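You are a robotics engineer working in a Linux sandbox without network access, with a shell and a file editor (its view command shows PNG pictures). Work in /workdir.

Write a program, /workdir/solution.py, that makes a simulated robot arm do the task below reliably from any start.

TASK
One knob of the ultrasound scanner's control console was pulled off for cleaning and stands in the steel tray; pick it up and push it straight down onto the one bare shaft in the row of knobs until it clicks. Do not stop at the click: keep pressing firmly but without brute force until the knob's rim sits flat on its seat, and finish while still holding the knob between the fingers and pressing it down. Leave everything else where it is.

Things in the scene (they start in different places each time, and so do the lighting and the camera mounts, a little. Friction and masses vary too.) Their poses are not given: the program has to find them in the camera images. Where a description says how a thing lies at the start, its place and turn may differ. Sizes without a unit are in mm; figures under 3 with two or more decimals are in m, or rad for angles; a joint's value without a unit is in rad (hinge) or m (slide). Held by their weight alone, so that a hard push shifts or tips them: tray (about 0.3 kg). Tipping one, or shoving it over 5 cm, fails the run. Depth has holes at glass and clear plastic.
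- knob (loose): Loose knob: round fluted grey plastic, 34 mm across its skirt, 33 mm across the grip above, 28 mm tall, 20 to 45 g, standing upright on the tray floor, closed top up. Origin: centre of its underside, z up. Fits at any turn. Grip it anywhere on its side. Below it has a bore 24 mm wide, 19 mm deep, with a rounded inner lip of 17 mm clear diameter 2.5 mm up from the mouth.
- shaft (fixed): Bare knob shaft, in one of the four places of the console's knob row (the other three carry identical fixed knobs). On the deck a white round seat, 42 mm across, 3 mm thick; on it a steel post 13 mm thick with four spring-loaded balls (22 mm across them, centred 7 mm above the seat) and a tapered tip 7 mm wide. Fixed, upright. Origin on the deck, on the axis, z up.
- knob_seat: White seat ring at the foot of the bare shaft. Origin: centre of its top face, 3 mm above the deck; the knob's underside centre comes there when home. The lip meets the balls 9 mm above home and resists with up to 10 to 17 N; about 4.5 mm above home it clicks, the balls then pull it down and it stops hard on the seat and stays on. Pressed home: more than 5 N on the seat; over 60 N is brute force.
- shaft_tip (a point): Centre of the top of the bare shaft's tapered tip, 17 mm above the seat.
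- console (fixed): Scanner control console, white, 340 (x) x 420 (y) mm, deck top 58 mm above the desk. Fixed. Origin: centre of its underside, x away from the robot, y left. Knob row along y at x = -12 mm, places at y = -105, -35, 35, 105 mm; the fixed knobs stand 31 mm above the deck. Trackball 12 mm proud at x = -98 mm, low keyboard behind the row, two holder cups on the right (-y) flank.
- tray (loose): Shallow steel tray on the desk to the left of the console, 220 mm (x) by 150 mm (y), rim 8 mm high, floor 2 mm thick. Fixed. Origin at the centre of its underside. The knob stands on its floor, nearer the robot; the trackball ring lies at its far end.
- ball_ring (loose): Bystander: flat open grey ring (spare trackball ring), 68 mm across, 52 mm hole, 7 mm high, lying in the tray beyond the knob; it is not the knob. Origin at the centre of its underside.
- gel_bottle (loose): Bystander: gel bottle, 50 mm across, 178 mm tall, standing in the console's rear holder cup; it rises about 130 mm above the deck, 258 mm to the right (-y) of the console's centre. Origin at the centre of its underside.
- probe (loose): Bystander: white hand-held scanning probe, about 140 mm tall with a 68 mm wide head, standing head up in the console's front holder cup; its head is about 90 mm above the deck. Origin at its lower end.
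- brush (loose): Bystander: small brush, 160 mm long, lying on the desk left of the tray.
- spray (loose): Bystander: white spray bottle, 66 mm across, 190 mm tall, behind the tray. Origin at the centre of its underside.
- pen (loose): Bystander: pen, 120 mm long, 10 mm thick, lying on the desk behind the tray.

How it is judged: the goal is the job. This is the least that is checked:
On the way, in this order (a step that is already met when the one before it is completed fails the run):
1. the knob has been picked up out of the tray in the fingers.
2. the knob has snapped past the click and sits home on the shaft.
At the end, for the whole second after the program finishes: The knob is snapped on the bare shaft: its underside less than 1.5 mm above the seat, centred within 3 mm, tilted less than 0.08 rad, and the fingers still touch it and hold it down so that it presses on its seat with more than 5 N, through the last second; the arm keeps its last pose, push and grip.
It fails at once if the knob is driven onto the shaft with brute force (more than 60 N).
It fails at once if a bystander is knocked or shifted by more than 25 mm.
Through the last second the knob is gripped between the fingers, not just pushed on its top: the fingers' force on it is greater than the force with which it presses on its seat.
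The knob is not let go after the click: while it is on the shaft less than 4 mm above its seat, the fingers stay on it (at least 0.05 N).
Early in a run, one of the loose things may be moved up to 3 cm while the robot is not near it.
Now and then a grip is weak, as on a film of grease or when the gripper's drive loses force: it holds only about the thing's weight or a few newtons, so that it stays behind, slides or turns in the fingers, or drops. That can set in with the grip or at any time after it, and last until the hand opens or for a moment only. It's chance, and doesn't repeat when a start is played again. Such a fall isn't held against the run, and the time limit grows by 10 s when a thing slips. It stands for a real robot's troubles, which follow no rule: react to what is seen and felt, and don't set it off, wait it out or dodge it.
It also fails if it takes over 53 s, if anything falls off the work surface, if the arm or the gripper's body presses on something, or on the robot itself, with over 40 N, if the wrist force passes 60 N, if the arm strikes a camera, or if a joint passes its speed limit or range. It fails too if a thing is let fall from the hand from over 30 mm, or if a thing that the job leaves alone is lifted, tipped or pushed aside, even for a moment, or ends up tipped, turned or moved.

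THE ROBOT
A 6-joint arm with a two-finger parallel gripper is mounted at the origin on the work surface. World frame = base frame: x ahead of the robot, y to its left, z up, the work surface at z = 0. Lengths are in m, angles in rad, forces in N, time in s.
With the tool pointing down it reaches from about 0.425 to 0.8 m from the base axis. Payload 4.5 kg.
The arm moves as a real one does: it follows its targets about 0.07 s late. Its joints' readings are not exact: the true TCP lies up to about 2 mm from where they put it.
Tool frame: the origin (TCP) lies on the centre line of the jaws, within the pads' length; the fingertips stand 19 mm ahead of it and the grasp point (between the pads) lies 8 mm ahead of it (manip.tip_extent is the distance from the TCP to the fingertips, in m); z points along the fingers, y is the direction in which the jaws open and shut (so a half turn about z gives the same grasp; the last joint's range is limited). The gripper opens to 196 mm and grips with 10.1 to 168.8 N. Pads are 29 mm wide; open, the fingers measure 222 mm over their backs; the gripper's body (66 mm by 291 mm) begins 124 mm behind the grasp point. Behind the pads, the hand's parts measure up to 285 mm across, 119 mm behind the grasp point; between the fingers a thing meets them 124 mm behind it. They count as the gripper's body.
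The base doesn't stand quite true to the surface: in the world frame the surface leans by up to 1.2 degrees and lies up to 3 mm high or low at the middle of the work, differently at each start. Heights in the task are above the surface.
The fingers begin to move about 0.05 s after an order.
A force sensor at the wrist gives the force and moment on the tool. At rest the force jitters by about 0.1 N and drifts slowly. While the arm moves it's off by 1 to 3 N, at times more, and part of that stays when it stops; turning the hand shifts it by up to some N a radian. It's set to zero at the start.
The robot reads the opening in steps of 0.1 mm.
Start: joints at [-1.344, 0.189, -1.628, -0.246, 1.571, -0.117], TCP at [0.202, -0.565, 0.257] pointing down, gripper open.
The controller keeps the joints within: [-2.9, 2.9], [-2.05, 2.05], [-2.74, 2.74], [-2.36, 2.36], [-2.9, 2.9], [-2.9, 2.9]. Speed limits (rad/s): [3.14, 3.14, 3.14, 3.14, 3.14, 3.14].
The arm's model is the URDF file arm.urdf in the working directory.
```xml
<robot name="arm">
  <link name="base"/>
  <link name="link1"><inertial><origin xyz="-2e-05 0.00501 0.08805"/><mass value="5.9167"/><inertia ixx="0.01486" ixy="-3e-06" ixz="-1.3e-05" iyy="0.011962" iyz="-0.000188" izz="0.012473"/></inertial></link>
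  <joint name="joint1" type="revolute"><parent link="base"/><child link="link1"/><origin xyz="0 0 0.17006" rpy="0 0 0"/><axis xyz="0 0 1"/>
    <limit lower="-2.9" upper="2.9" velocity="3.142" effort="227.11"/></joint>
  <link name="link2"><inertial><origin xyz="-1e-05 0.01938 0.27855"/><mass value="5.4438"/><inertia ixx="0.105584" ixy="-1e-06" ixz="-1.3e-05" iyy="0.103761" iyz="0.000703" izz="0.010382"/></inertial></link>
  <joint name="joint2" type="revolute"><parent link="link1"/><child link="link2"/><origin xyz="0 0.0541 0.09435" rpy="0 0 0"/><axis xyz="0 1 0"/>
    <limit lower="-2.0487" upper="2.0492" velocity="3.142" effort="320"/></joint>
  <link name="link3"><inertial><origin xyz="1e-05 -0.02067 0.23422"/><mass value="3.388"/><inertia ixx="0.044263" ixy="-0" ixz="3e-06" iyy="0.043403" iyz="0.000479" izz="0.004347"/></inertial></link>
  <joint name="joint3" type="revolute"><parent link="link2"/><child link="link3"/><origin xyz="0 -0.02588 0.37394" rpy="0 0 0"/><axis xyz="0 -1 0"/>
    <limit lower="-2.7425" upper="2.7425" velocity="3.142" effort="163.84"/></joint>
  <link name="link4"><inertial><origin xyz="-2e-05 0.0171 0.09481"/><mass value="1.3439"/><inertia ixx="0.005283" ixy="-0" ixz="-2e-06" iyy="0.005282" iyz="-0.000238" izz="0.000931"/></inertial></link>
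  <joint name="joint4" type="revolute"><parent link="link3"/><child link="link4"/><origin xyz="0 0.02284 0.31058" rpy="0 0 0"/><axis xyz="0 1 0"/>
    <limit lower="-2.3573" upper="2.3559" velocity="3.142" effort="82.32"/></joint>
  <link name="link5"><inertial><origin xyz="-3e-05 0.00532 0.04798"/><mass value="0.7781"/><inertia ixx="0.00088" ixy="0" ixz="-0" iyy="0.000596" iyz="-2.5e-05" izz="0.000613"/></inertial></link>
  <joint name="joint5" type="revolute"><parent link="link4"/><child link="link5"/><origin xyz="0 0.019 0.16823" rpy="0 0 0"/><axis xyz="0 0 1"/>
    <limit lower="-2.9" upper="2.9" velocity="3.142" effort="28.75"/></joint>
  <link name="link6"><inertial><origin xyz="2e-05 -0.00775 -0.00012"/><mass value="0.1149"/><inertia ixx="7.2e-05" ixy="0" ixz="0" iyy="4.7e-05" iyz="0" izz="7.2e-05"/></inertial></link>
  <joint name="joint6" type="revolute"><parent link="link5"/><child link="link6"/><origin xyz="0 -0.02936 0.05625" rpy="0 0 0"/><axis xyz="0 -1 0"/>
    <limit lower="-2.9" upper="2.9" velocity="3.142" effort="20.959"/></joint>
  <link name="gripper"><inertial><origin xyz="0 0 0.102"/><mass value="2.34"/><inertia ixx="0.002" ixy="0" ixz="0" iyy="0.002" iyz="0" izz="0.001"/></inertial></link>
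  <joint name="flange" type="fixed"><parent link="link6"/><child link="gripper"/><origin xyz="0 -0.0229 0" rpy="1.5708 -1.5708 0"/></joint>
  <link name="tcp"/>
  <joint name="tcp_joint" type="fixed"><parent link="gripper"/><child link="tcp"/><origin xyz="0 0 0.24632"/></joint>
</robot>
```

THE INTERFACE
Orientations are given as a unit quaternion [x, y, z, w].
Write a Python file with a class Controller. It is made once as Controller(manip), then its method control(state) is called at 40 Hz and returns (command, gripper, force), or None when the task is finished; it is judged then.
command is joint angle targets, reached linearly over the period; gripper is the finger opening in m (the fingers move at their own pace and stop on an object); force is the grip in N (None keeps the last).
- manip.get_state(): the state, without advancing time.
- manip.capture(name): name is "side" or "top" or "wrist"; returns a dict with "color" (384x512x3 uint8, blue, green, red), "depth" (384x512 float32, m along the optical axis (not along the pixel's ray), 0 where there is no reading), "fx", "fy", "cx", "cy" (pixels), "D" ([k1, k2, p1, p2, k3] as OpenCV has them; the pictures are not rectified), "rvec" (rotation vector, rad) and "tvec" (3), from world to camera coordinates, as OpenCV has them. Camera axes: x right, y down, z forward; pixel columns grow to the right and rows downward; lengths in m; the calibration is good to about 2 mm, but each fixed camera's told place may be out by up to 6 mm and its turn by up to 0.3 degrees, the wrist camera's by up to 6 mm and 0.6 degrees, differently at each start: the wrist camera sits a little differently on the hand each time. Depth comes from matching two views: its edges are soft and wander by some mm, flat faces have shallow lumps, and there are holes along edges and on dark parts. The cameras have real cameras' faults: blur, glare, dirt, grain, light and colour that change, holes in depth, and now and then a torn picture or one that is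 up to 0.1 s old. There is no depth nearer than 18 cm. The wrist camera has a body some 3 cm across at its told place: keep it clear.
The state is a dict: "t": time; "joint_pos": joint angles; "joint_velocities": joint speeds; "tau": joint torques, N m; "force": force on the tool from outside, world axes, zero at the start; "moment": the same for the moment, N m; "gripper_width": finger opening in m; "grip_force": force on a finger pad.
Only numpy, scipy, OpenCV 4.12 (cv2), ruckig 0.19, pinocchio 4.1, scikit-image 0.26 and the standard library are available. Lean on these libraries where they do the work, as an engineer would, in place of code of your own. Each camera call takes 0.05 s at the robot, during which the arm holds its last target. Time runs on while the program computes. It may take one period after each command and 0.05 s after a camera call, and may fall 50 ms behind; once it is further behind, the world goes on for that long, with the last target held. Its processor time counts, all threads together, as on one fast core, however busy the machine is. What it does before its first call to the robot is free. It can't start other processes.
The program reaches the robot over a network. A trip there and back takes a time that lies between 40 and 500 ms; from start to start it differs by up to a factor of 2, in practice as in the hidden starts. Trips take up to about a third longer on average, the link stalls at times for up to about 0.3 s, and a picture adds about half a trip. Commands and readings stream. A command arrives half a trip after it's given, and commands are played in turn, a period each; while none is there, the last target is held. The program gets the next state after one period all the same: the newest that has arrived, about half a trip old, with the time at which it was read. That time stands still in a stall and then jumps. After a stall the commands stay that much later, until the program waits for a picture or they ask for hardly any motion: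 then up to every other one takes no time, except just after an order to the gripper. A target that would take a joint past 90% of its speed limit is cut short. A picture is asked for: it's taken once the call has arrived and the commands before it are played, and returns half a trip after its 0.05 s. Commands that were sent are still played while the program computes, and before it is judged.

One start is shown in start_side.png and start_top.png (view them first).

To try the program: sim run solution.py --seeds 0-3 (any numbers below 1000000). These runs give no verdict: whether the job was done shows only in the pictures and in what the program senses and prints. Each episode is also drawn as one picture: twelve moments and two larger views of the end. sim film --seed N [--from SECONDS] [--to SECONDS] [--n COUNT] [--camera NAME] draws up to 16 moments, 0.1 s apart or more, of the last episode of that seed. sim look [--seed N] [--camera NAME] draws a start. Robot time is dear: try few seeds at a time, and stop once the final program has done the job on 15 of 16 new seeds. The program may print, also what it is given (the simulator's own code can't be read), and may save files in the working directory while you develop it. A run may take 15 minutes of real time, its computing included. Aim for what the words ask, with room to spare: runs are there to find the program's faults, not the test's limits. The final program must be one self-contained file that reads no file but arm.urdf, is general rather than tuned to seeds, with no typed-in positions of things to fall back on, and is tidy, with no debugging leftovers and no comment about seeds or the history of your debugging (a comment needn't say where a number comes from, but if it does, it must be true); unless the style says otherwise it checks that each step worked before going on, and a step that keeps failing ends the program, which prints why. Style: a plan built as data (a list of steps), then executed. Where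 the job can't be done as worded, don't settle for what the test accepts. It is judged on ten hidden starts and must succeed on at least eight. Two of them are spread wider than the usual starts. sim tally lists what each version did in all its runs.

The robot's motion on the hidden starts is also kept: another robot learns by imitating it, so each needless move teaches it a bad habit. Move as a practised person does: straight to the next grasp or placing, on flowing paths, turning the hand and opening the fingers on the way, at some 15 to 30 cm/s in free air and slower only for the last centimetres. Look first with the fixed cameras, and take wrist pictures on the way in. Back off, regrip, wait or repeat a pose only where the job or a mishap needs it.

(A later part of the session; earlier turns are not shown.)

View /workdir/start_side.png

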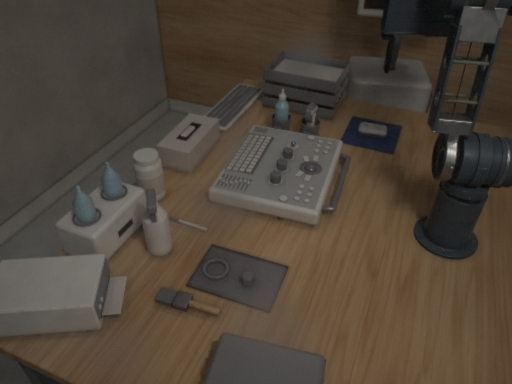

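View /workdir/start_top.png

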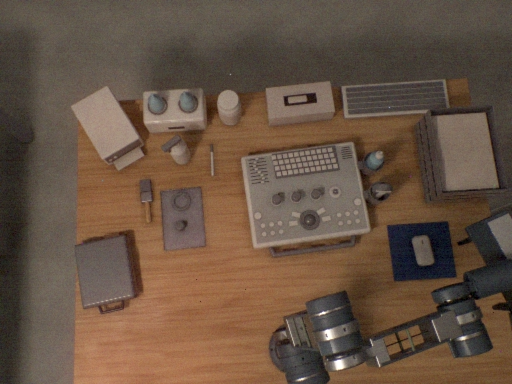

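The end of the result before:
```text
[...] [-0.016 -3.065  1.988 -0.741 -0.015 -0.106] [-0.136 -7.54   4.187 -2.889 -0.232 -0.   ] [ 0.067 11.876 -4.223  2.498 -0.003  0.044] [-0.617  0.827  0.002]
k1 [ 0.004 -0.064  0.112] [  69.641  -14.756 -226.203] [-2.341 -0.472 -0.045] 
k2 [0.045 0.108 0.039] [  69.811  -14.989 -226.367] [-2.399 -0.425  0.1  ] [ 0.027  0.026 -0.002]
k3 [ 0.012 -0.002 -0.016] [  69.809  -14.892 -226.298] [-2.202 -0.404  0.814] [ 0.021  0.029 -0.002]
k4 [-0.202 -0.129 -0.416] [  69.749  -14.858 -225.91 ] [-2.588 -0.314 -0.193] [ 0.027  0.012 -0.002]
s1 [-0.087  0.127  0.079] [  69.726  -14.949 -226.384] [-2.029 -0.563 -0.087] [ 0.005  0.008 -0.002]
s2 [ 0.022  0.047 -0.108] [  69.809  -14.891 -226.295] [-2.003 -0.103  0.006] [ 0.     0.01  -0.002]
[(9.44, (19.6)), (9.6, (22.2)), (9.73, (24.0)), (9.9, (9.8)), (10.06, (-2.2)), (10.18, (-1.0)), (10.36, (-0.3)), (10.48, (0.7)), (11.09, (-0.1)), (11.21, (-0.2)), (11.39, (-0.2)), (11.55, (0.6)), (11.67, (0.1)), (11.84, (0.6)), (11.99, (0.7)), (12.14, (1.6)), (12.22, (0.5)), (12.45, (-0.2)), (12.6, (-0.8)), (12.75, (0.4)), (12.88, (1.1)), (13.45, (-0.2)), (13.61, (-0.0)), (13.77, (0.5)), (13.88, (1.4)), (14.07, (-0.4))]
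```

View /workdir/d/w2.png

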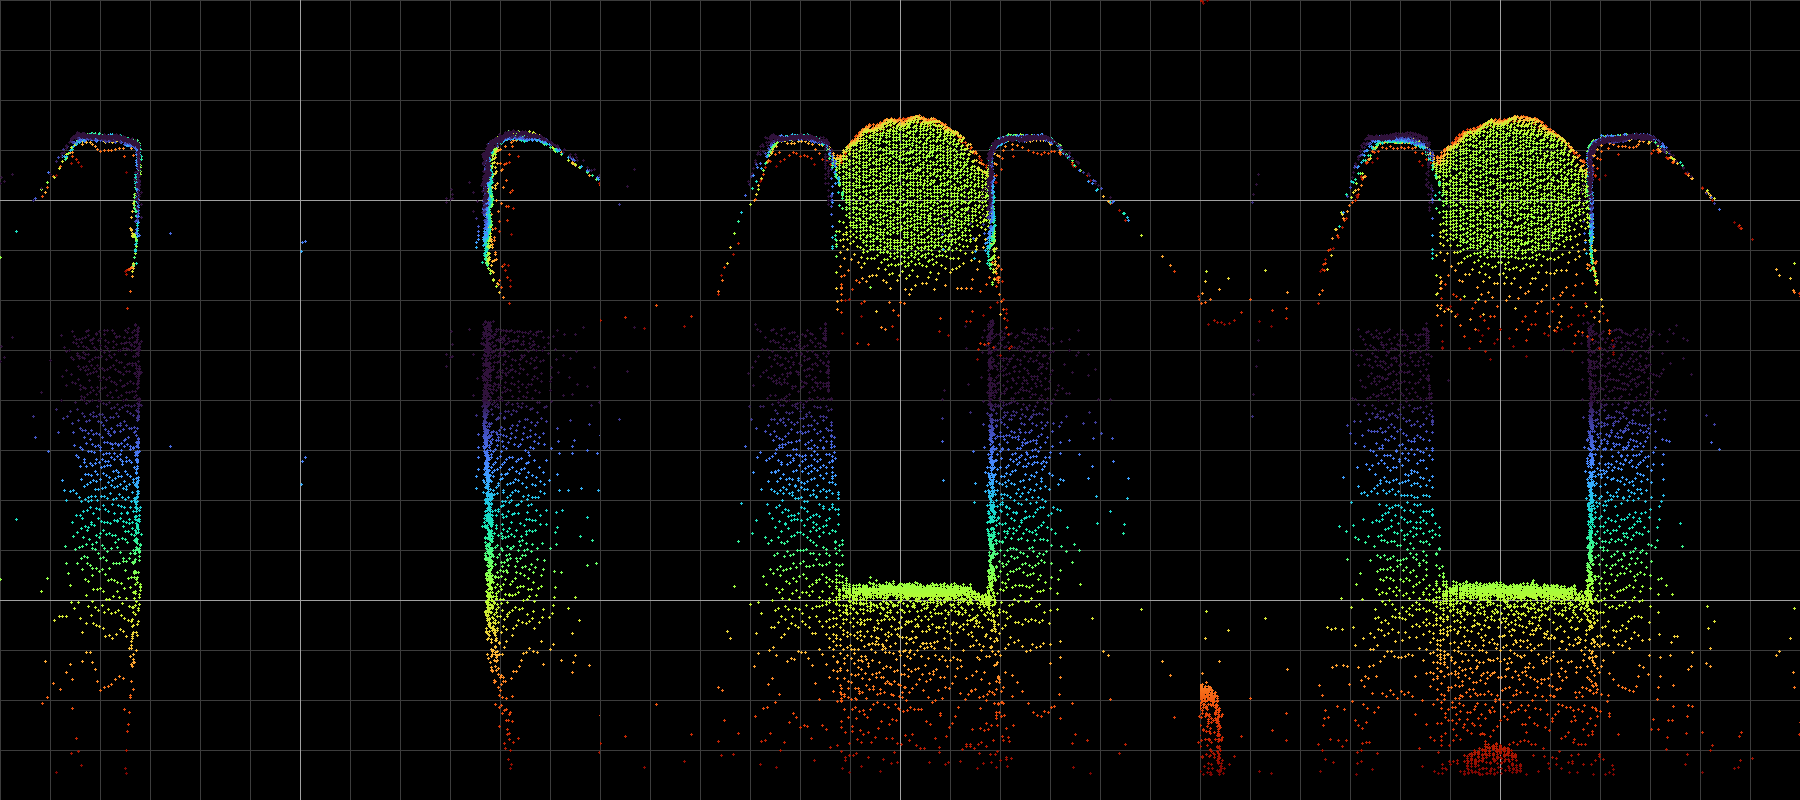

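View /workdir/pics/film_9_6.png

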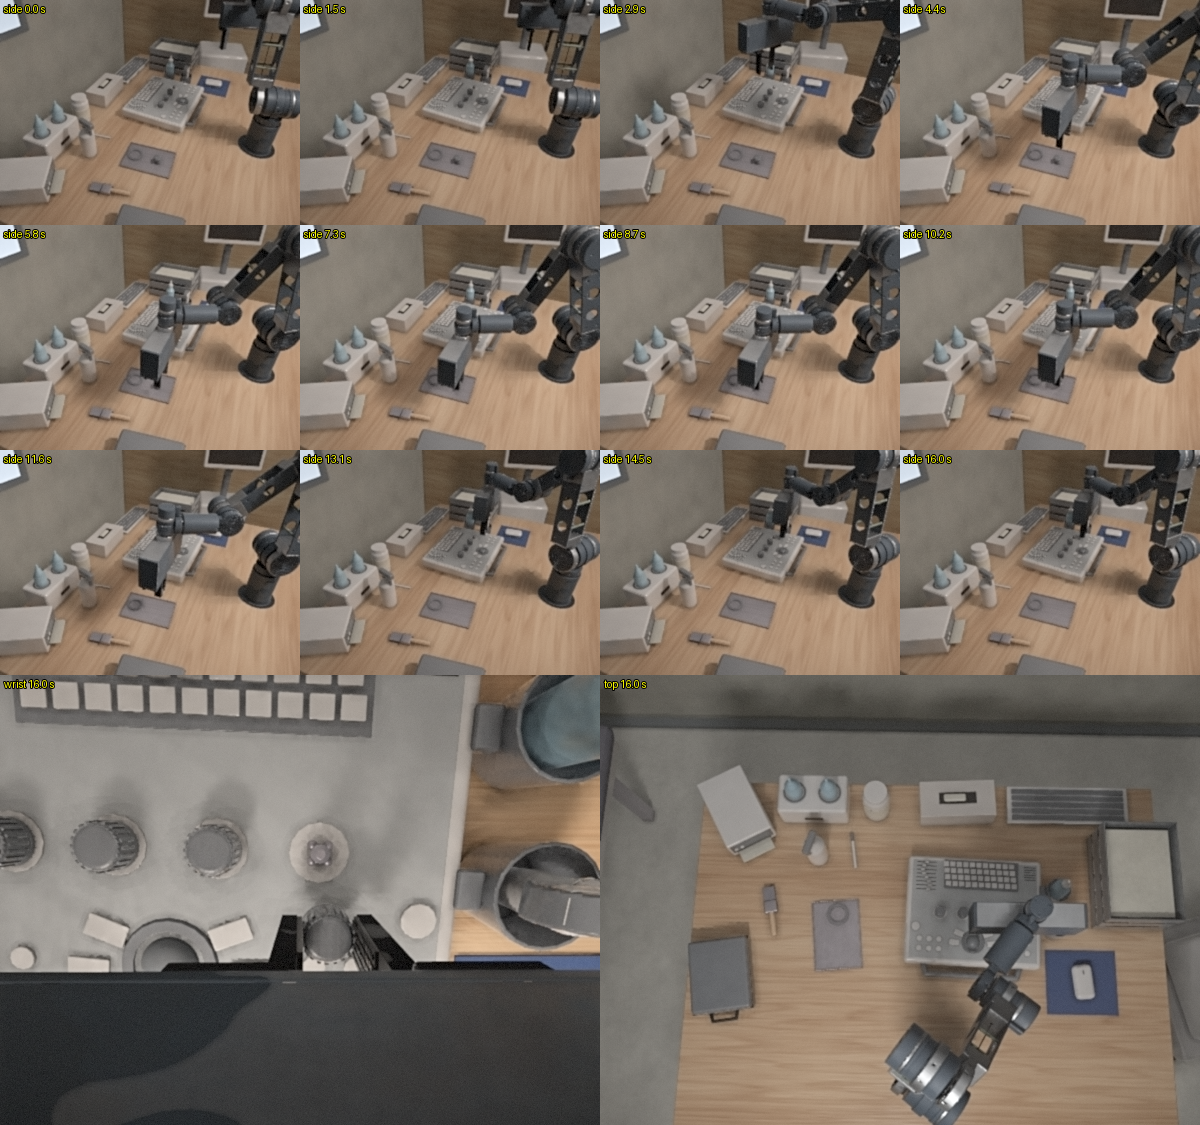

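```bash
cd /workdir; cat > solution.py <<'E'
"""Pick the loose knob out of the tray and press it home on the console's bare shaft.

The fixed cameras give rough places. The wrist camera refines them on the way in; it sees
the held knob and the shaft in one picture, so its mounting error largely cancels.
The job is the list PLAN at the end of the file; RECOVERY lists the steps for each mishap.

A pose is [x, y, z, tilt_x, tilt_y, yaw] of the TCP; zero tilt points straight down.
A plane is [a, b, c] with z = a x + b y + c. Units are m, rad, N and s.
"""
from collections import Counter, deque, namedtuple

import cv2
import numpy as np
import pinocchio as pin
from ruckig import ControlInterface, InputParameter, OutputParameter, Result, Ruckig
from scipy import ndimage
from scipy.interpolate import BSpline
from scipy.optimize import least_squares
from scipy.spatial.transform import Rotation

cv2.setNumThreads(1)

DT = 0.025
UP = np.array([0.0, 0.0, 1.0])

# The things
KNOB_RADIUS = 0.0165
KNOB_HEIGHT = 0.028
CONSOLE_SIZE = np.array([0.340, 0.420])
DECK_HEIGHT = 0.058
ROW = np.array([[-0.012, y] for y in (-0.105, -0.035, 0.035, 0.105)])
SEAT_HEIGHT = 0.003     # above the deck
SHAFT_HEIGHT = 0.017    # above the seat
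LIP_HEIGHT = 0.009      # the knob is this far above home when it meets the balls
CLICK_HEIGHT = 0.0045   # and this far when it clicks

# The robot
PAD_HALF_WIDTH = 0.0145
JOINT_STIFFNESS = np.array([4900.0, 4900.0, 2400.0, 1300.0, 1300.0, 1300.0])  # N m/rad, rough
JOINT_RANGE = np.array([2.9, 2.05, 2.74, 2.36, 2.9, 2.9]) - 0.02

# How the job is done
OPENING = 0.060
GRIP_FORCE = 80.0
PRESS_FORCE = 18.0
PUSH_LIMIT = 32.0
TIP_CLEARANCE = 0.008   # fingertips above the knob's underside
HAND_TURN = -0.2        # from the console's yaw; swings the hand's body clear of the gel bottle
TRAVEL_SPEED = 0.30
NEAR_SPEED = 0.15


class Mishap(Exception):
    """A step did not work. `kind` selects the recovery; without one the program ends."""

    def __init__(self, why, kind=None):
        super().__init__(why)
        self.kind = kind


# ---------------------------------------------------------------- geometry

def rot2(angle):
    return np.array([[np.cos(angle), -np.sin(angle)], [np.sin(angle), np.cos(angle)]])


def distance(a, b):
    """Distance in plan view."""
    return np.linalg.norm(a[..., :2] - b[..., :2], axis=-1)


def unit(v):
    return v / np.linalg.norm(v)


def tool_axes(pose):
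    turn = Rotation.from_rotvec([pose[3], pose[4], 0]) * Rotation.from_rotvec(pose[5] * UP)
    return turn.as_matrix() * [1, -1, -1]


def make_pose(position, yaw, up=UP):
    """The pose whose fingers point against `up`."""
    tilt = np.cross(UP, up)[:2] / np.sinc(np.arccos(min(up[2], 1.0)) / np.pi)
    return np.r_[position, tilt, yaw]


def shifted(pose, offset):
    return np.r_[pose[:3] + offset, pose[3:]]


def level(plane, xy):
    return xy[..., :2] @ plane[:2] + plane[2]


def normal(plane):
    return unit(np.r_[-plane[:2], 1.0])


def fit_plane(points, guess, bands):
    """Refit a plane to the points within ever narrower bands about it."""
    plane = np.array(guess, float)
    for band in bands:
        near = points[np.abs(points[:, 2] - level(plane, points)) < band]
        if len(near) < 40:
            raise Mishap("too little depth on a flat face", "unseen")
        plane = np.linalg.lstsq(np.c_[near[:, :2], np.ones(len(near))], near[:, 2], rcond=None)[0]
    return plane


def fit_floor(points):
    """The nearly level plane that most of the points lie on."""
    counts, edges = np.histogram(points[:, 2], np.arange(-0.03, 0.09, 0.004))
    return fit_plane(points, (0, 0, edges[np.argmax(counts)] + 0.002), (0.005, 0.002, 0.001, 0.001))


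def fit_circle(xy):
    fit = least_squares(lambda c: distance(xy, c) - c[2], np.r_[xy.mean(0), KNOB_RADIUS],
                        loss="soft_l1", f_scale=0.001, x_scale=0.001, gtol=None, max_nfev=15)
    return fit.x[:2], fit.x[2]


# ---------------------------------------------------------------- seeing

class View:
    """One depth picture as points in the world."""

    rays = {}

    def __init__(self, camera, shot):
        self.depth = shot["depth"]
        if camera not in self.rays:
            K = np.array([[shot["fx"], 0, shot["cx"]], [0, shot["fy"], shot["cy"]], [0, 0, 1.0]])
            v, u = np.indices(self.depth.shape, dtype=np.float32)
            flat = cv2.undistortPoints(np.dstack([u, v]).reshape(-1, 1, 2), K, np.array(shot["D"], float))
            self.rays[camera] = np.dstack([flat.reshape(*u.shape, 2), np.ones_like(u)])
        R = cv2.Rodrigues(np.array(shot["rvec"], float))[0]
        self.xyz = (self.rays[camera] * self.depth[..., None] - np.ravel(shot["tvec"])) @ R
        self.valid = self.depth > 0

    @property
    def points(self):
        return self.xyz[self.valid]


class HeightMap:
    """Plan view of the heights above the desk within the arm's reach, fused from several views."""

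    CELL = 0.004
    CORNER = np.array([0.1, -0.7])
    SHAPE = (200, 350)

    def __init__(self, views):
        total, weight = np.zeros(self.SHAPE, np.float32), np.zeros(self.SHAPE, np.float32)
        for view in views:
            points = view.points
            cells = np.rint((points[:, :2] - self.CORNER) / self.CELL).astype(int)
            keep = ((cells >= 0) & (cells < self.SHAPE)).all(1) & (np.abs(points[:, 2] - 0.08) < 0.12)
            points, index = points[keep], np.ravel_multi_index(cells[keep].T, self.SHAPE)
            desk = fit_plane(points[::10], (0, 0, 0), (0.03, 0.015, 0.008, 0.008))
            trust = view.depth[view.valid][keep] ** -2.0
            total += np.bincount(index, trust * (points[:, 2] - level(desk, points)), total.size).reshape(self.SHAPE)
            weight += np.bincount(index, trust, total.size).reshape(self.SHAPE)
        self.xy = np.moveaxis(np.indices(self.SHAPE), 0, -1) * self.CELL + self.CORNER
        self.height = self.spread(total) / (self.spread(weight) + 1e-9)
        steps = [np.rint(rot2(a)[0] * 0.036 / self.CELL).astype(int) for a in np.arange(12) * np.pi / 6]
        ring = np.sort([np.roll(self.height, step, (0, 1)) for step in steps], 0)
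        self.ground = ring[6]
        self.bump = self.height - ring[-2]   # large only where a knob-sized thing stands alone

    @staticmethod
    def spread(layer):
        """Smooth a little; the faint wide part bridges holes."""
        return cv2.GaussianBlur(layer, (0, 0), 1.5) + 1e-3 * cv2.GaussianBlur(layer, (0, 0), 6)

    def sample(self, layer, xy):
        cells = (xy.reshape(-1, 2) - self.CORNER) / self.CELL
        return ndimage.map_coordinates(layer, cells.T, order=1).reshape(xy.shape[:-1])

    def knob(self, allowed):
        """Foot of the most knob-like bump among the allowed cells."""
        score = np.where(allowed & (self.height - self.ground < 0.04), self.bump, 0)
        best = np.unravel_index(np.argmax(score), self.SHAPE)
        if score[best] < 0.011:
            raise Mishap("no loose knob in sight", "unseen")
        return np.r_[self.xy[best], self.ground[best]]

    def console(self):
        """Centre and yaw of the console."""
        slab = ndimage.binary_fill_holes((self.height > 0.036) & (self.height < 0.1)).astype(np.uint8)
        slab = cv2.morphologyEx(slab, cv2.MORPH_OPEN, cv2.getStructuringElement(cv2.MORPH_ELLIPSE, (31, 31)))
        if not slab.any():
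            raise Mishap("no console in sight", "unseen")
        inset = cv2.distanceTransform(np.pad(slab, 1), cv2.DIST_L2, 5)[1:-1, 1:-1]
        middle = self.xy[inset > 0.9 * inset.max()].mean(0)
        along = np.linspace(-0.85, 0.85, 8)
        edge = np.array([p for s in (-1, 1) for t in along for p in ((s, t), (t, s))])
        deck = cv2.GaussianBlur((np.abs(self.height - DECK_HEIGHT) < 0.02).astype(np.float32), (0, 0), 2)
        outlines = np.concatenate([edge * (CONSOLE_SIZE / 2 + margin) for margin in (-0.012, 0.012)])
        signs = np.repeat([1.0, -1.0], len(edge)) / len(edge)
        centre, yaw, score = self.match(deck, outlines, lambda v: v @ signs,
                                        middle, np.linspace(-0.06, 0.06, 17), np.linspace(-0.6, 0.6, 25))
        if score < 0.45:
            raise Mishap("nothing has the console's outline", "unseen")
        return centre, yaw

    def knob_row(self, centre, yaw):
        """The row's four places, its yaw, and which place is bare."""
        rise = self.height - self.ground
        centre, yaw, _ = self.match(rise, ROW, lambda v: v.sum(-1) - v.min(-1),
                                    centre, np.linspace(-0.024, 0.024, 25), yaw + np.linspace(-0.06, 0.06, 7))
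        places = centre + ROW @ rot2(yaw).T
        heights = self.sample(rise, places)
        lowest, second = np.sort(heights)[:2]
        if second - lowest < 0.005:
            raise Mishap("cannot tell which shaft is bare", "unseen")
        return places, yaw, int(np.argmin(heights))

    def match(self, layer, pattern, rate, centre, shifts, yaws):
        """Shift and turn a pattern of points to where the layer's values under it rate best."""
        centres = centre + np.stack(np.meshgrid(shifts, shifts), -1).reshape(-1, 2)
        turned = np.array([pattern @ rot2(yaw).T for yaw in yaws])
        scores = rate(self.sample(layer, centres[:, None, None] + turned))
        i, j = np.unravel_index(np.argmax(scores), scores.shape)
        return centres[i], yaws[j], scores[i, j]


def camera_error(in_tool, opening):
    """How far from their true place the wrist camera sees the open fingers, in tool axes."""
    shanks = in_tool[(np.abs(in_tool[:, 2] + 0.018) < 0.022) & (np.abs(in_tool[:, 0]) < 0.03)]
    errors = []
    for side in (-1, 1):
        outward = side * shanks[:, 1] - opening / 2
        inner = outward[(np.abs(outward) < 0.012) & (np.abs(shanks[:, 0]) < 0.006)]
        if len(inner) < 20:
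            continue
        front = shanks[np.abs(outward - np.median(inner) - 0.007) < 0.003, 0]
        if len(front) >= 20:
            errors.append([np.median(front) - PAD_HALF_WIDTH, side * np.median(inner), 0.0])
    if not errors:
        raise Mishap("the wrist camera does not see the fingers", "unseen")
    return np.mean(errors, 0)


def standing_knobs(view, floor, region):
    """Centres of the upright knobs on a floor, within a region of a wrist picture."""
    height = np.where(view.valid & region, view.xyz[..., 2] - level(floor, view.xyz), 1.0)
    smooth = cv2.medianBlur(height.astype(np.float32), 5)
    hidden = cv2.dilate((smooth > 0.04).astype(np.uint8), np.ones((5, 5), np.uint8)) > 0
    labels, _ = ndimage.label((smooth > 0.02) & (smooth < 0.04))
    centres = []
    for label, box in enumerate(ndimage.find_objects(labels), 1):
        blob = ndimage.binary_fill_holes(labels[box] == label)
        seen = blob & view.valid[box]
        flat = seen & (np.abs(height[box] - KNOB_HEIGHT) < 0.003)
        rim = seen & ~ndimage.binary_erosion(blob) & ~hidden[box]
        if rim.sum() < 35 or flat.sum() < 0.6 * seen.sum():
            continue
        centre, radius = fit_circle(view.xyz[box][rim][:, :2])
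        if abs(radius - KNOB_RADIUS) < 0.004:
            centres.append(centre)
    return np.reshape(centres, (-1, 2))


def find_seat(view, places, bare):
    """Centre and normal of the bare shaft's seat in a wrist picture."""
    points = view.points
    points = points[distance(points, places[bare]) < 0.08]
    deck = fit_floor(points[::3])
    centre = places[bare]

    # The fixed knobs place the seat even where the steel shaft gives no depth.
    knobs = standing_knobs(view, deck, distance(view.xyz, places.mean(0)) < 0.15)
    pairs = [(i, knob) for knob in knobs for i in range(len(ROW)) if distance(knob, places[i]) < 0.025]
    if any(i == bare for i, _ in pairs):
        raise Mishap("the place taken for bare carries a knob", "unseen")
    if len(pairs) >= 2:
        pitch, first = np.polyfit(*zip(*pairs), 1)
        centre = first + bare * pitch

    height = points[:, 2] - level(deck, points)
    post = points[(height > 0.008) & (height < 0.024) & (distance(points, centre) < 0.02)]
    disc = (distance(points, centre) < 0.012).sum()
    if len(post) > 60 and disc > 0.8 * (distance(points, centre) < 0.024).sum() / 4:
        centre = post[distance(post, np.median(post, 0)) < 0.013, :2].mean(0)
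    elif len(pairs) < 2:
        raise Mishap("the wrist camera does not see the bare shaft", "unseen")
    return np.r_[centre, level(deck, centre) + SEAT_HEIGHT], normal(deck)


def find_held_knob(in_tool):
    """Underside centre and downward axis of the knob between the fingers, in tool axes."""
    x, y, z = in_tool.T
    points = in_tool[(np.abs(x) < 0.035) & (np.abs(y) < 0.011) & (np.abs(z - 0.005) < 0.03)]
    middle = points[distance(points, np.zeros(2)) < 0.008]
    if len(middle) < 40:
        raise Mishap("the knob's top does not show between the fingers", "unseen")
    top = fit_plane(middle, (0, 0, np.median(middle[:, 2])), (0.004, 0.002, 0.001))
    top = fit_plane(points, top, (0.001, 0.001))
    axis = unit(normal(top) * [1, 0, 1])   # the pads let it turn about the jaws' axis only
    ahead = np.cross([0, 1, 0], axis)
    origin = top[2] * UP
    wall = points[np.abs((points - origin) @ axis - 0.006) < 0.003] - origin
    wall = wall[wall @ ahead > 0]
    if len(wall) < 10:
        raise Mishap("the knob's side does not show between the fingers", "unseen")
    offset = np.median(wall @ ahead - np.sqrt(KNOB_RADIUS ** 2 - wall[:, 1] ** 2))
    return origin + offset * ahead + KNOB_HEIGHT * axis, axis


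# ---------------------------------------------------------------- moving

class Arm:
    """The robot's readings and targets. Its motions are generators that yield once a period."""

    def __init__(self):
        self.model = pin.buildModelFromUrdf("arm.urdf")
        self.data = self.model.createData()
        self.frame = self.model.getFrameId("tcp")
        self.forces = deque(maxlen=4)
        self.state = self.tcp = self.joints = self.target = self.opening = None

    def read(self, state):
        self.state = state
        self.tcp = self.forward(state["joint_pos"])
        self.forces.append(state["force"])
        if self.target is None:
            self.joints, self.opening = np.array(state["joint_pos"]), state["gripper_width"]
            axes = self.tcp.rotation
            self.target = make_pose(self.tcp.translation, np.arctan2(axes[1, 0], axes[0, 0]), -axes[:, 2])

    @property
    def force(self):
        return np.mean(self.forces, 0)

    @property
    def width(self):
        return self.state["gripper_width"]

    def forward(self, joints):
        pin.framesForwardKinematics(self.model, self.data, np.asarray(joints, float))
        return self.data.oMf[self.frame].copy()

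    def solve(self, pose):
        goal, joints = pin.SE3(tool_axes(pose), pose[:3].copy()), self.joints
        for _ in range(40):
            error = pin.log6(self.forward(joints).actInv(goal)).vector
            if np.linalg.norm(error) < 1e-6 and (np.abs(joints) < JOINT_RANGE).all():
                return joints
            J = pin.computeFrameJacobian(self.model, self.data, joints, self.frame)
            step = np.linalg.lstsq(J, error, rcond=1e-4)[0]
            joints = joints + step / max(1.0, np.abs(step).max() / 0.3)
        raise Mishap(f"the pose {pose.round(3)} is out of reach")

    def command(self):
        self.joints = self.solve(self.target)
        return self.joints, self.opening, GRIP_FORCE

    def compliance(self):
        """How far the TCP gives way to a force on it, m/N in world axes."""
        J = pin.computeFrameJacobian(self.model, self.data, self.joints, self.frame, pin.LOCAL_WORLD_ALIGNED)[:3]
        return J / JOINT_STIFFNESS @ J.T

    def to_tool(self, points):
        return (points - self.tcp.translation) @ self.tcp.rotation

    def move(self, poses, speed, end_speed=0.0, abort=lambda: False):
        """Flow to the last pose, rounding the others. Returns False if `abort` braked it."""
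        corners = np.array([self.target, *poses])
        degree = min(3, len(poses))
        knots = np.r_[np.zeros(degree), np.linspace(0, 1, len(corners) - degree + 1), np.ones(degree)]
        path = BSpline(knots, corners, degree)(np.linspace(0, 1, 600))
        lever = [1, 1, 1, 0.3, 0.3, 0.2]   # path length charged for each m or rad
        run = np.r_[0, np.cumsum(np.linalg.norm(np.diff(path, axis=0) * lever, axis=1))]
        timing, now, ahead = Ruckig(1, DT), InputParameter(1), OutputParameter(1)
        now.target_position, now.target_velocity = [run[-1]], [end_speed]
        now.max_velocity, now.max_acceleration, now.max_jerk = [speed], [0.7], [3.5]
        result, aborted = Result.Working, False
        while result == Result.Working:
            if not aborted and abort():
                aborted = True
                now.control_interface, now.target_velocity = ControlInterface.Velocity, [0.0]
                now.max_acceleration, now.max_jerk = [1.5], [15.0]
            result = timing.update(now, ahead)
            ahead.pass_to_input(now)
            self.target = np.array([np.interp(ahead.new_position[0], run, column) for column in path.T])
            yield
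        return not aborted

    @staticmethod
    def wait(seconds, until=lambda: False):
        """Hold the target. Returns whether `until` came true in time."""
        for _ in range(round(seconds / DT)):
            yield
            if until():
                return True
        return False


# ---------------------------------------------------------------- the steps

class Job:
    """What is known about the scene, and the steps that act on it."""

    def __init__(self, manip, arm):
        self.manip, self.arm = manip, arm
        self.grasp_height = TIP_CLEARANCE + manip.tip_extent   # TCP above the knob's underside
        self.scene = self.places = self.bare = self.yaw = None
        self.camera_error = None
        self.knob = self.knob_up = None    # the loose knob's foot and axis, in the world
        self.held = self.held_axis = None  # the held knob's underside and axis, in the tool
        self.seat = self.seat_up = None
        self.force_zero = np.zeros(3)

    def look(self, camera):
        view = View(camera, self.manip.capture(camera))
        self.arm.read(self.manip.get_state())
        if camera == "wrist":
            if self.camera_error is None:
                self.camera_error = camera_error(self.arm.to_tool(view.points), self.arm.width)
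            view.xyz -= self.arm.tcp.rotation @ self.camera_error
        return view

    def load(self):
        return self.arm.force - self.force_zero

    def bumped(self):
        return np.linalg.norm(self.load()) > 12.0

    def empty(self):
        return self.arm.width < 0.024

    def gap(self):
        """Height of the knob above home, if it has not moved in the fingers."""
        return (self.arm.tcp.act(self.held) - self.seat) @ self.seat_up

    def home_pose(self):
        """The pose that puts the knob, as it is held, flat on the seat."""
        square = tool_axes(make_pose(self.seat, self.yaw, self.seat_up))
        pose = make_pose(self.seat, self.yaw, square @ (self.held_axis * [1, 1, -1]))
        return shifted(pose, -tool_axes(pose) @ self.held)

    def survey(self):
        yield
        self.scene = HeightMap([self.look("top"), self.look("side")])
        centre, yaw = self.scene.console()
        self.places, yaw, self.bare = self.scene.knob_row(centre, yaw)
        self.yaw = yaw + HAND_TURN
        left = (self.scene.xy - centre) @ rot2(yaw)[:, 1] > CONSOLE_SIZE[1] / 2 + 0.02
        self.knob = self.scene.knob(left & (self.scene.ground < 0.012))

    def reach(self):
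        """Swing round the base to where the wrist camera sees the knob ahead of the fingertips."""
        start = self.arm.target
        end = make_pose(self.knob + np.r_[rot2(self.yaw) @ [-0.025, 0], 0.115], self.yaw)
        share = np.linspace(0, 1, 8)[1:]
        poses = start + np.outer(share, end - start)
        a, b = complex(*start[:2]), complex(*end[:2])
        arc = a * (b / a) ** share
        poses[:, :3] = np.c_[arc.real, arc.imag, start[2] + (end[2] - start[2]) * share ** 3]
        self.arm.opening = OPENING
        yield from self.arm.move(poses, TRAVEL_SPEED)

    def sight_knob(self):
        yield from self.arm.wait(0.1)
        view = self.look("wrist")
        region = distance(view.xyz, self.knob) < 0.075
        floor = fit_floor(view.xyz[region & view.valid][::3])
        knobs = standing_knobs(view, floor, region)
        if not len(knobs):
            raise Mishap("the wrist camera sees no upright knob", "unseen")
        centre = knobs[np.argmin(distance(knobs, self.knob))]
        top = np.median(view.xyz[view.valid & (distance(view.xyz, centre) < 0.012), 2])
        self.knob, self.knob_up = np.r_[centre, top] - KNOB_HEIGHT * normal(floor), normal(floor)

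    def descend(self):
        grasp = make_pose(self.knob + self.grasp_height * self.knob_up, self.yaw, self.knob_up)
        self.force_zero = self.arm.force
        poses = [shifted(grasp, height * self.knob_up) for height in (0.06, 0.04, 0.02, 0)]
        if not (yield from self.arm.move(poses, NEAR_SPEED, abort=self.bumped)):
            raise Mishap("the fingers met something on the way down", "missed")

    def grip(self):
        self.arm.opening = 0.0
        widths = deque([np.inf], maxlen=3)

        def shut():
            widths.append(self.arm.width)
            squeezing = self.arm.state["grip_force"] > 0 and np.ptp(widths) < 0.0005
            return self.empty() or (squeezing and self.arm.width < 2 * KNOB_RADIUS + 0.003)

        yield from self.arm.wait(1.5, shut)
        if abs(self.arm.width - 2 * KNOB_RADIUS) > 0.004:
            raise Mishap(f"the fingers shut to {self.arm.width * 1000:.0f} mm, not on the knob", "missed")
        self.held, self.held_axis = self.grasp_height * UP, UP

    def carry(self):
        """Lift the knob over the console's edge and stop just short of the shaft, both in view."""
        start = self.arm.target
        short = self.places[self.bare] + rot2(self.yaw - HAND_TURN) @ [-0.048, 0]
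        end = make_pose(np.r_[short, DECK_HEIGHT + 0.045 + self.grasp_height], self.yaw)
        over = np.r_[start[:2], end[2] + 0.01, start[3:]]
        poses = [(start + over) / 2, over, shifted((over + end) / 2, 0.01 * UP), end]
        if not (yield from self.arm.move(poses, TRAVEL_SPEED, abort=self.empty)):
            raise Mishap("the knob left the fingers", "dropped")

    def sight_shaft(self):
        yield from self.arm.wait(0.1)
        view = self.look("wrist")
        if self.empty():
            raise Mishap("the knob left the fingers", "dropped")
        self.seat, self.seat_up = find_seat(view, self.places, self.bare)
        self.held, self.held_axis = find_held_knob(self.arm.to_tool(view.points))
        self.force_zero = self.arm.state["force"]

    def line_up(self):
        home = self.home_pose()
        poses = [shifted(home, (SHAFT_HEIGHT + above) * self.seat_up) for above in (0.022, 0.012, 0.002)]
        yield from self.arm.move(poses, NEAR_SPEED, end_speed=0.02)

    def press(self):
        """Push down the shaft's axis, through the click, until the seat bears PRESS_FORCE."""
        arm, up, home = self.arm, self.seat_up, self.home_pose()
        give = arm.compliance() @ up
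        sag = give @ up
        sway = give - sag * up   # a push bends the arm sideways too; the target leans against that
        height = (arm.target - home)[:3] @ up
        aside, steady = np.zeros(3), 0
        lean = max(self.load() @ up, 0.0)
        for _ in range(round(5.0 / DT)):
            load, gap, stamp = self.load(), self.gap(), arm.state["t"]
            push = load @ up
            if self.empty():
                raise Mishap("the knob left the fingers", "dropped")
            if gap < -0.003:
                raise Mishap("the fingers slid down the knob", "slid")
            if height > -0.5 * PRESS_FORCE * sag and not (gap < 0.002 and push > 0.5 * PRESS_FORCE):
                speed = min(np.interp(height, [0, LIP_HEIGHT, SHAFT_HEIGHT], [0.008, 0.014, 0.02]),
                            0.001 * (PUSH_LIMIT - push))
            else:
                speed = 1.5 * sag * (PRESS_FORCE - push)
            # Never far ahead of the last reading, so a stalled link cannot build up force.
            height = max(height - speed * DT, min(height, gap - 0.005))
            lean += 0.4 * (max(push, min(-height / sag, PRESS_FORCE), 0.0) - lean)
            side = load - push * up
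            aside += 2e-4 * DT * (side - np.clip(side, -2.0, 2.0))
            arm.target = shifted(home, height * up - lean * sway + aside)
            yield
            if arm.state["t"] > stamp:
                steady = steady + 1 if gap < 0.0025 and abs(push - PRESS_FORCE) < 4.0 else 0
            if steady >= 6:
                return
        raise Mishap(f"the knob stops {gap * 1000:.1f} mm above home at {push:.0f} N", "stuck")

    def confirm(self):
        yield
        view = self.look("wrist")
        self.held, self.held_axis = find_held_knob(self.arm.to_tool(view.points))
        print(f"knob {self.gap() * 1000:.1f} mm above its seat, pressed with {self.load() @ self.seat_up:.0f} N")


# ---------------------------------------------------------------- the plan

Step = namedtuple("Step", "name action")

PLAN = [
    Step("survey the desk", Job.survey),
    Step("reach for the knob", Job.reach),
    Step("sight the knob", Job.sight_knob),
    Step("descend round the knob", Job.descend),
    Step("grip the knob", Job.grip),
    Step("carry it to the console", Job.carry),
    Step("sight the shaft", Job.sight_shaft),
    Step("line up over the shaft", Job.line_up),
    Step("press the knob home", Job.press),
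    Step("confirm that it is home", Job.confirm),
]


class Controller:
    def __init__(self, manip):
        self.arm = Arm()
        self.job = Job(manip, self.arm)
        self.periods = self.execute()

    def execute(self):
        for step in PLAN:
            try:
                yield from step.action(self.job)
            except Mishap as mishap:
                print(f"{step.name}: {mishap}")
                return

    def control(self, state):
        self.arm.read(state)
        try:
            next(self.periods)
            return self.arm.command()
        except StopIteration:
            return None
        except Mishap as mishap:
            print(f"Giving up: {mishap}")
            return None
E
cat > tail.py <<'E'

import pickle,os
np.set_printoptions(precision=4,suppress=True,linewidth=200)
_C=Controller
class _M:
    def __init__(s,m,d): s.m=m;s.d=d;s.tip_extent=m.tip_extent;s.get_state=m.get_state
    def capture(s,n):
        c=s.m.capture(n);s.d['pics'].append((n,c,s.m.get_state()));return c
class Controller(_C):
    def __init__(s,m):
        s.d={'pics':[],'log':[]};super().__init__(_M(m,s.d));s.last=None;s.tl=[];s.n=0;s.seen=Counter()
    def fault(s,name,r): return r
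    def control(s,st):
        try: r=super().control(st)
        except Exception:
            import traceback;print(traceback.format_exc());r=None
        g=s.periods.gi_yieldfrom;name=g.__name__ if g else None;j=s.job
        s.n+=1
        if name!=s.last: s.tl.append(f"{name}@{st['t']:.1f}");s.last=name;s.n=0;s.seen[name]+=1
        if name=='line_up' and s.n==0: print('cam',j.camera_error,'held',j.held,j.held_axis,'seat',j.seat,j.seat_up,j.seat[:2]-j.places[j.bare],j.bare)
        s.d['log'].append(dict(name=name,st=st,target=s.arm.target.copy(),tcp=s.arm.tcp.translation.copy(),load=j.load(),gap=j.gap() if j.seat is not None and j.held is not None else np.nan))
        if r is None:
            s.d['job']={k:v for k,v in vars(j).items() if isinstance(v,(np.ndarray,float,int))}
            key=int(abs(float(np.sum(s.d['pics'][0][1]['tvec'])))*1e7)%100000
            print(' '.join(s.tl),'| key',key);pickle.dump(s.d,open(f'd/r{key}.pkl','wb'))
            return None
        return s.fault(name,r)
E
cat > lg.py <<'E'
import pickle,sys,numpy as np
np.set_printoptions(precision=1,suppress=True,linewidth=200,floatmode='fixed')
d=pickle.load(open(f'd/r{sys.argv[1]}.pkl','rb'));L=[l for l in d['log'] if str(l['name']) in sys.argv[2].split(',')];o=L[0]['target'][:3]
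for l in L[::int(sys.argv[3])]: print(l['name'],f"{l['st']['t']:.2f} cmd",(l['target'][:3]-o)*1e3,'tcp',(l['tcp']-o)*1e3,f"gap {l['gap']*1e3:.1f} F",l['load'],f"w {l['st']['gripper_width']*1e3:.1f} g {l['st']['grip_force']:.2f}")
E
cat solution.py tail.py > dev.py; sim run dev.py --seeds 0-3
```

```text
seed 0: ran (15.32 s, 0.1 s of it while the program computed)
  peaks (forces smoothed over 0.04 s; joint_speed as a share of its limit): {'wrist_N': 26.27, 'joint_speed': 0.25}
  printed:
    cam [-0.0049  0.0019  0.    ] held [-0.0005 -0.      0.0268] [ 0.009 -0.     1.   ] seat [ 0.4744 -0.1316  0.0637] [-0.0024 -0.0258  0.9997] [-0.0054  0.0019] 0
    knob -0.8 mm above its seat, pressed with 22 N
    survey@0.0 reach@0.0 sight_knob@5.3 descend@5.4 grip@6.8 carry@7.3 sight_shaft@9.9 line_up@10.0 press@11.1 confirm@13.5 None@13.6 | key 90448
seed 1: ran (13.46 s, 0.14 s of it while the program computed)
  peaks (forces smoothed over 0.04 s; joint_speed as a share of its limit): {'wrist_N': 23.17, 'joint_speed': 0.32}
  printed:
    cam [-0.0038 -0.0035  0.    ] held [0.0003 0.     0.0268] [0.0028 0.     1.    ] seat [0.4711 0.0632 0.0637] [ 0.0202 -0.0076  0.9998] [-0.0011 -0.0014] 3
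    knob -0.6 mm above its seat, pressed with 19 N
    survey@0.0 reach@0.0 sight_knob@4.8 descend@4.9 grip@6.3 carry@6.8 sight_shaft@8.6 line_up@8.7 press@9.7 confirm@11.8 None@11.8 | key 80637
seed 2: ran (15.72 s, 0.09 s of it while the program computed)
  peaks (forces smoothed over 0.04 s; joint_speed as a share of its limit): {'wrist_N': 29.46, 'joint_speed': 0.26}
  printed:
    cam [-0.0057  0.0018  0.    ] held [-0.0001  0.      0.0271] [0.0059 0.     1.    ] seat [ 0.5524 -0.2356  0.0567] [-0.0057 -0.0161  0.9999] [-0.0109 -0.0031] 0
    knob -0.9 mm above its seat, pressed with 18 N
    survey@0.0 reach@0.0 sight_knob@4.9 descend@5.0 grip@6.4 carry@6.8 sight_shaft@9.6 line_up@9.6 press@10.8 confirm@14.0 None@14.0 | key 43970
seed 3: ran (14.65 s, 0.09 s of it while the program computed)
  peaks (forces smoothed over 0.04 s; joint_speed as a share of its limit): {'wrist_N': 25.05, 'joint_speed': 0.24}
  printed:
    cam [-0.0014  0.0005  0.    ] held [-0.0007  0.      0.0272] [0.0016 0.     1.    ] seat [ 0.5835 -0.1124  0.0626] [-0.0183 -0.0165  0.9997] [-0.0032  0.0083] 1
    knob -0.8 mm above its seat, pressed with 22 N
    survey@0.0 reach@0.0 sight_knob@5.0 descend@5.1 grip@6.4 carry@6.9 sight_shaft@9.3 line_up@9.4 press@10.5 confirm@12.9 None@13.0 | key 42788
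seed 0 drawn, picture: /workdir/pics/film_13_0.png
seed 1 drawn, picture: /workdir/pics/film_13_1.png
seed 2 drawn, picture: /workdir/pics/film_13_2.png
seed 3 drawn, picture: /workdir/pics/film_13_3.png
4 run
```

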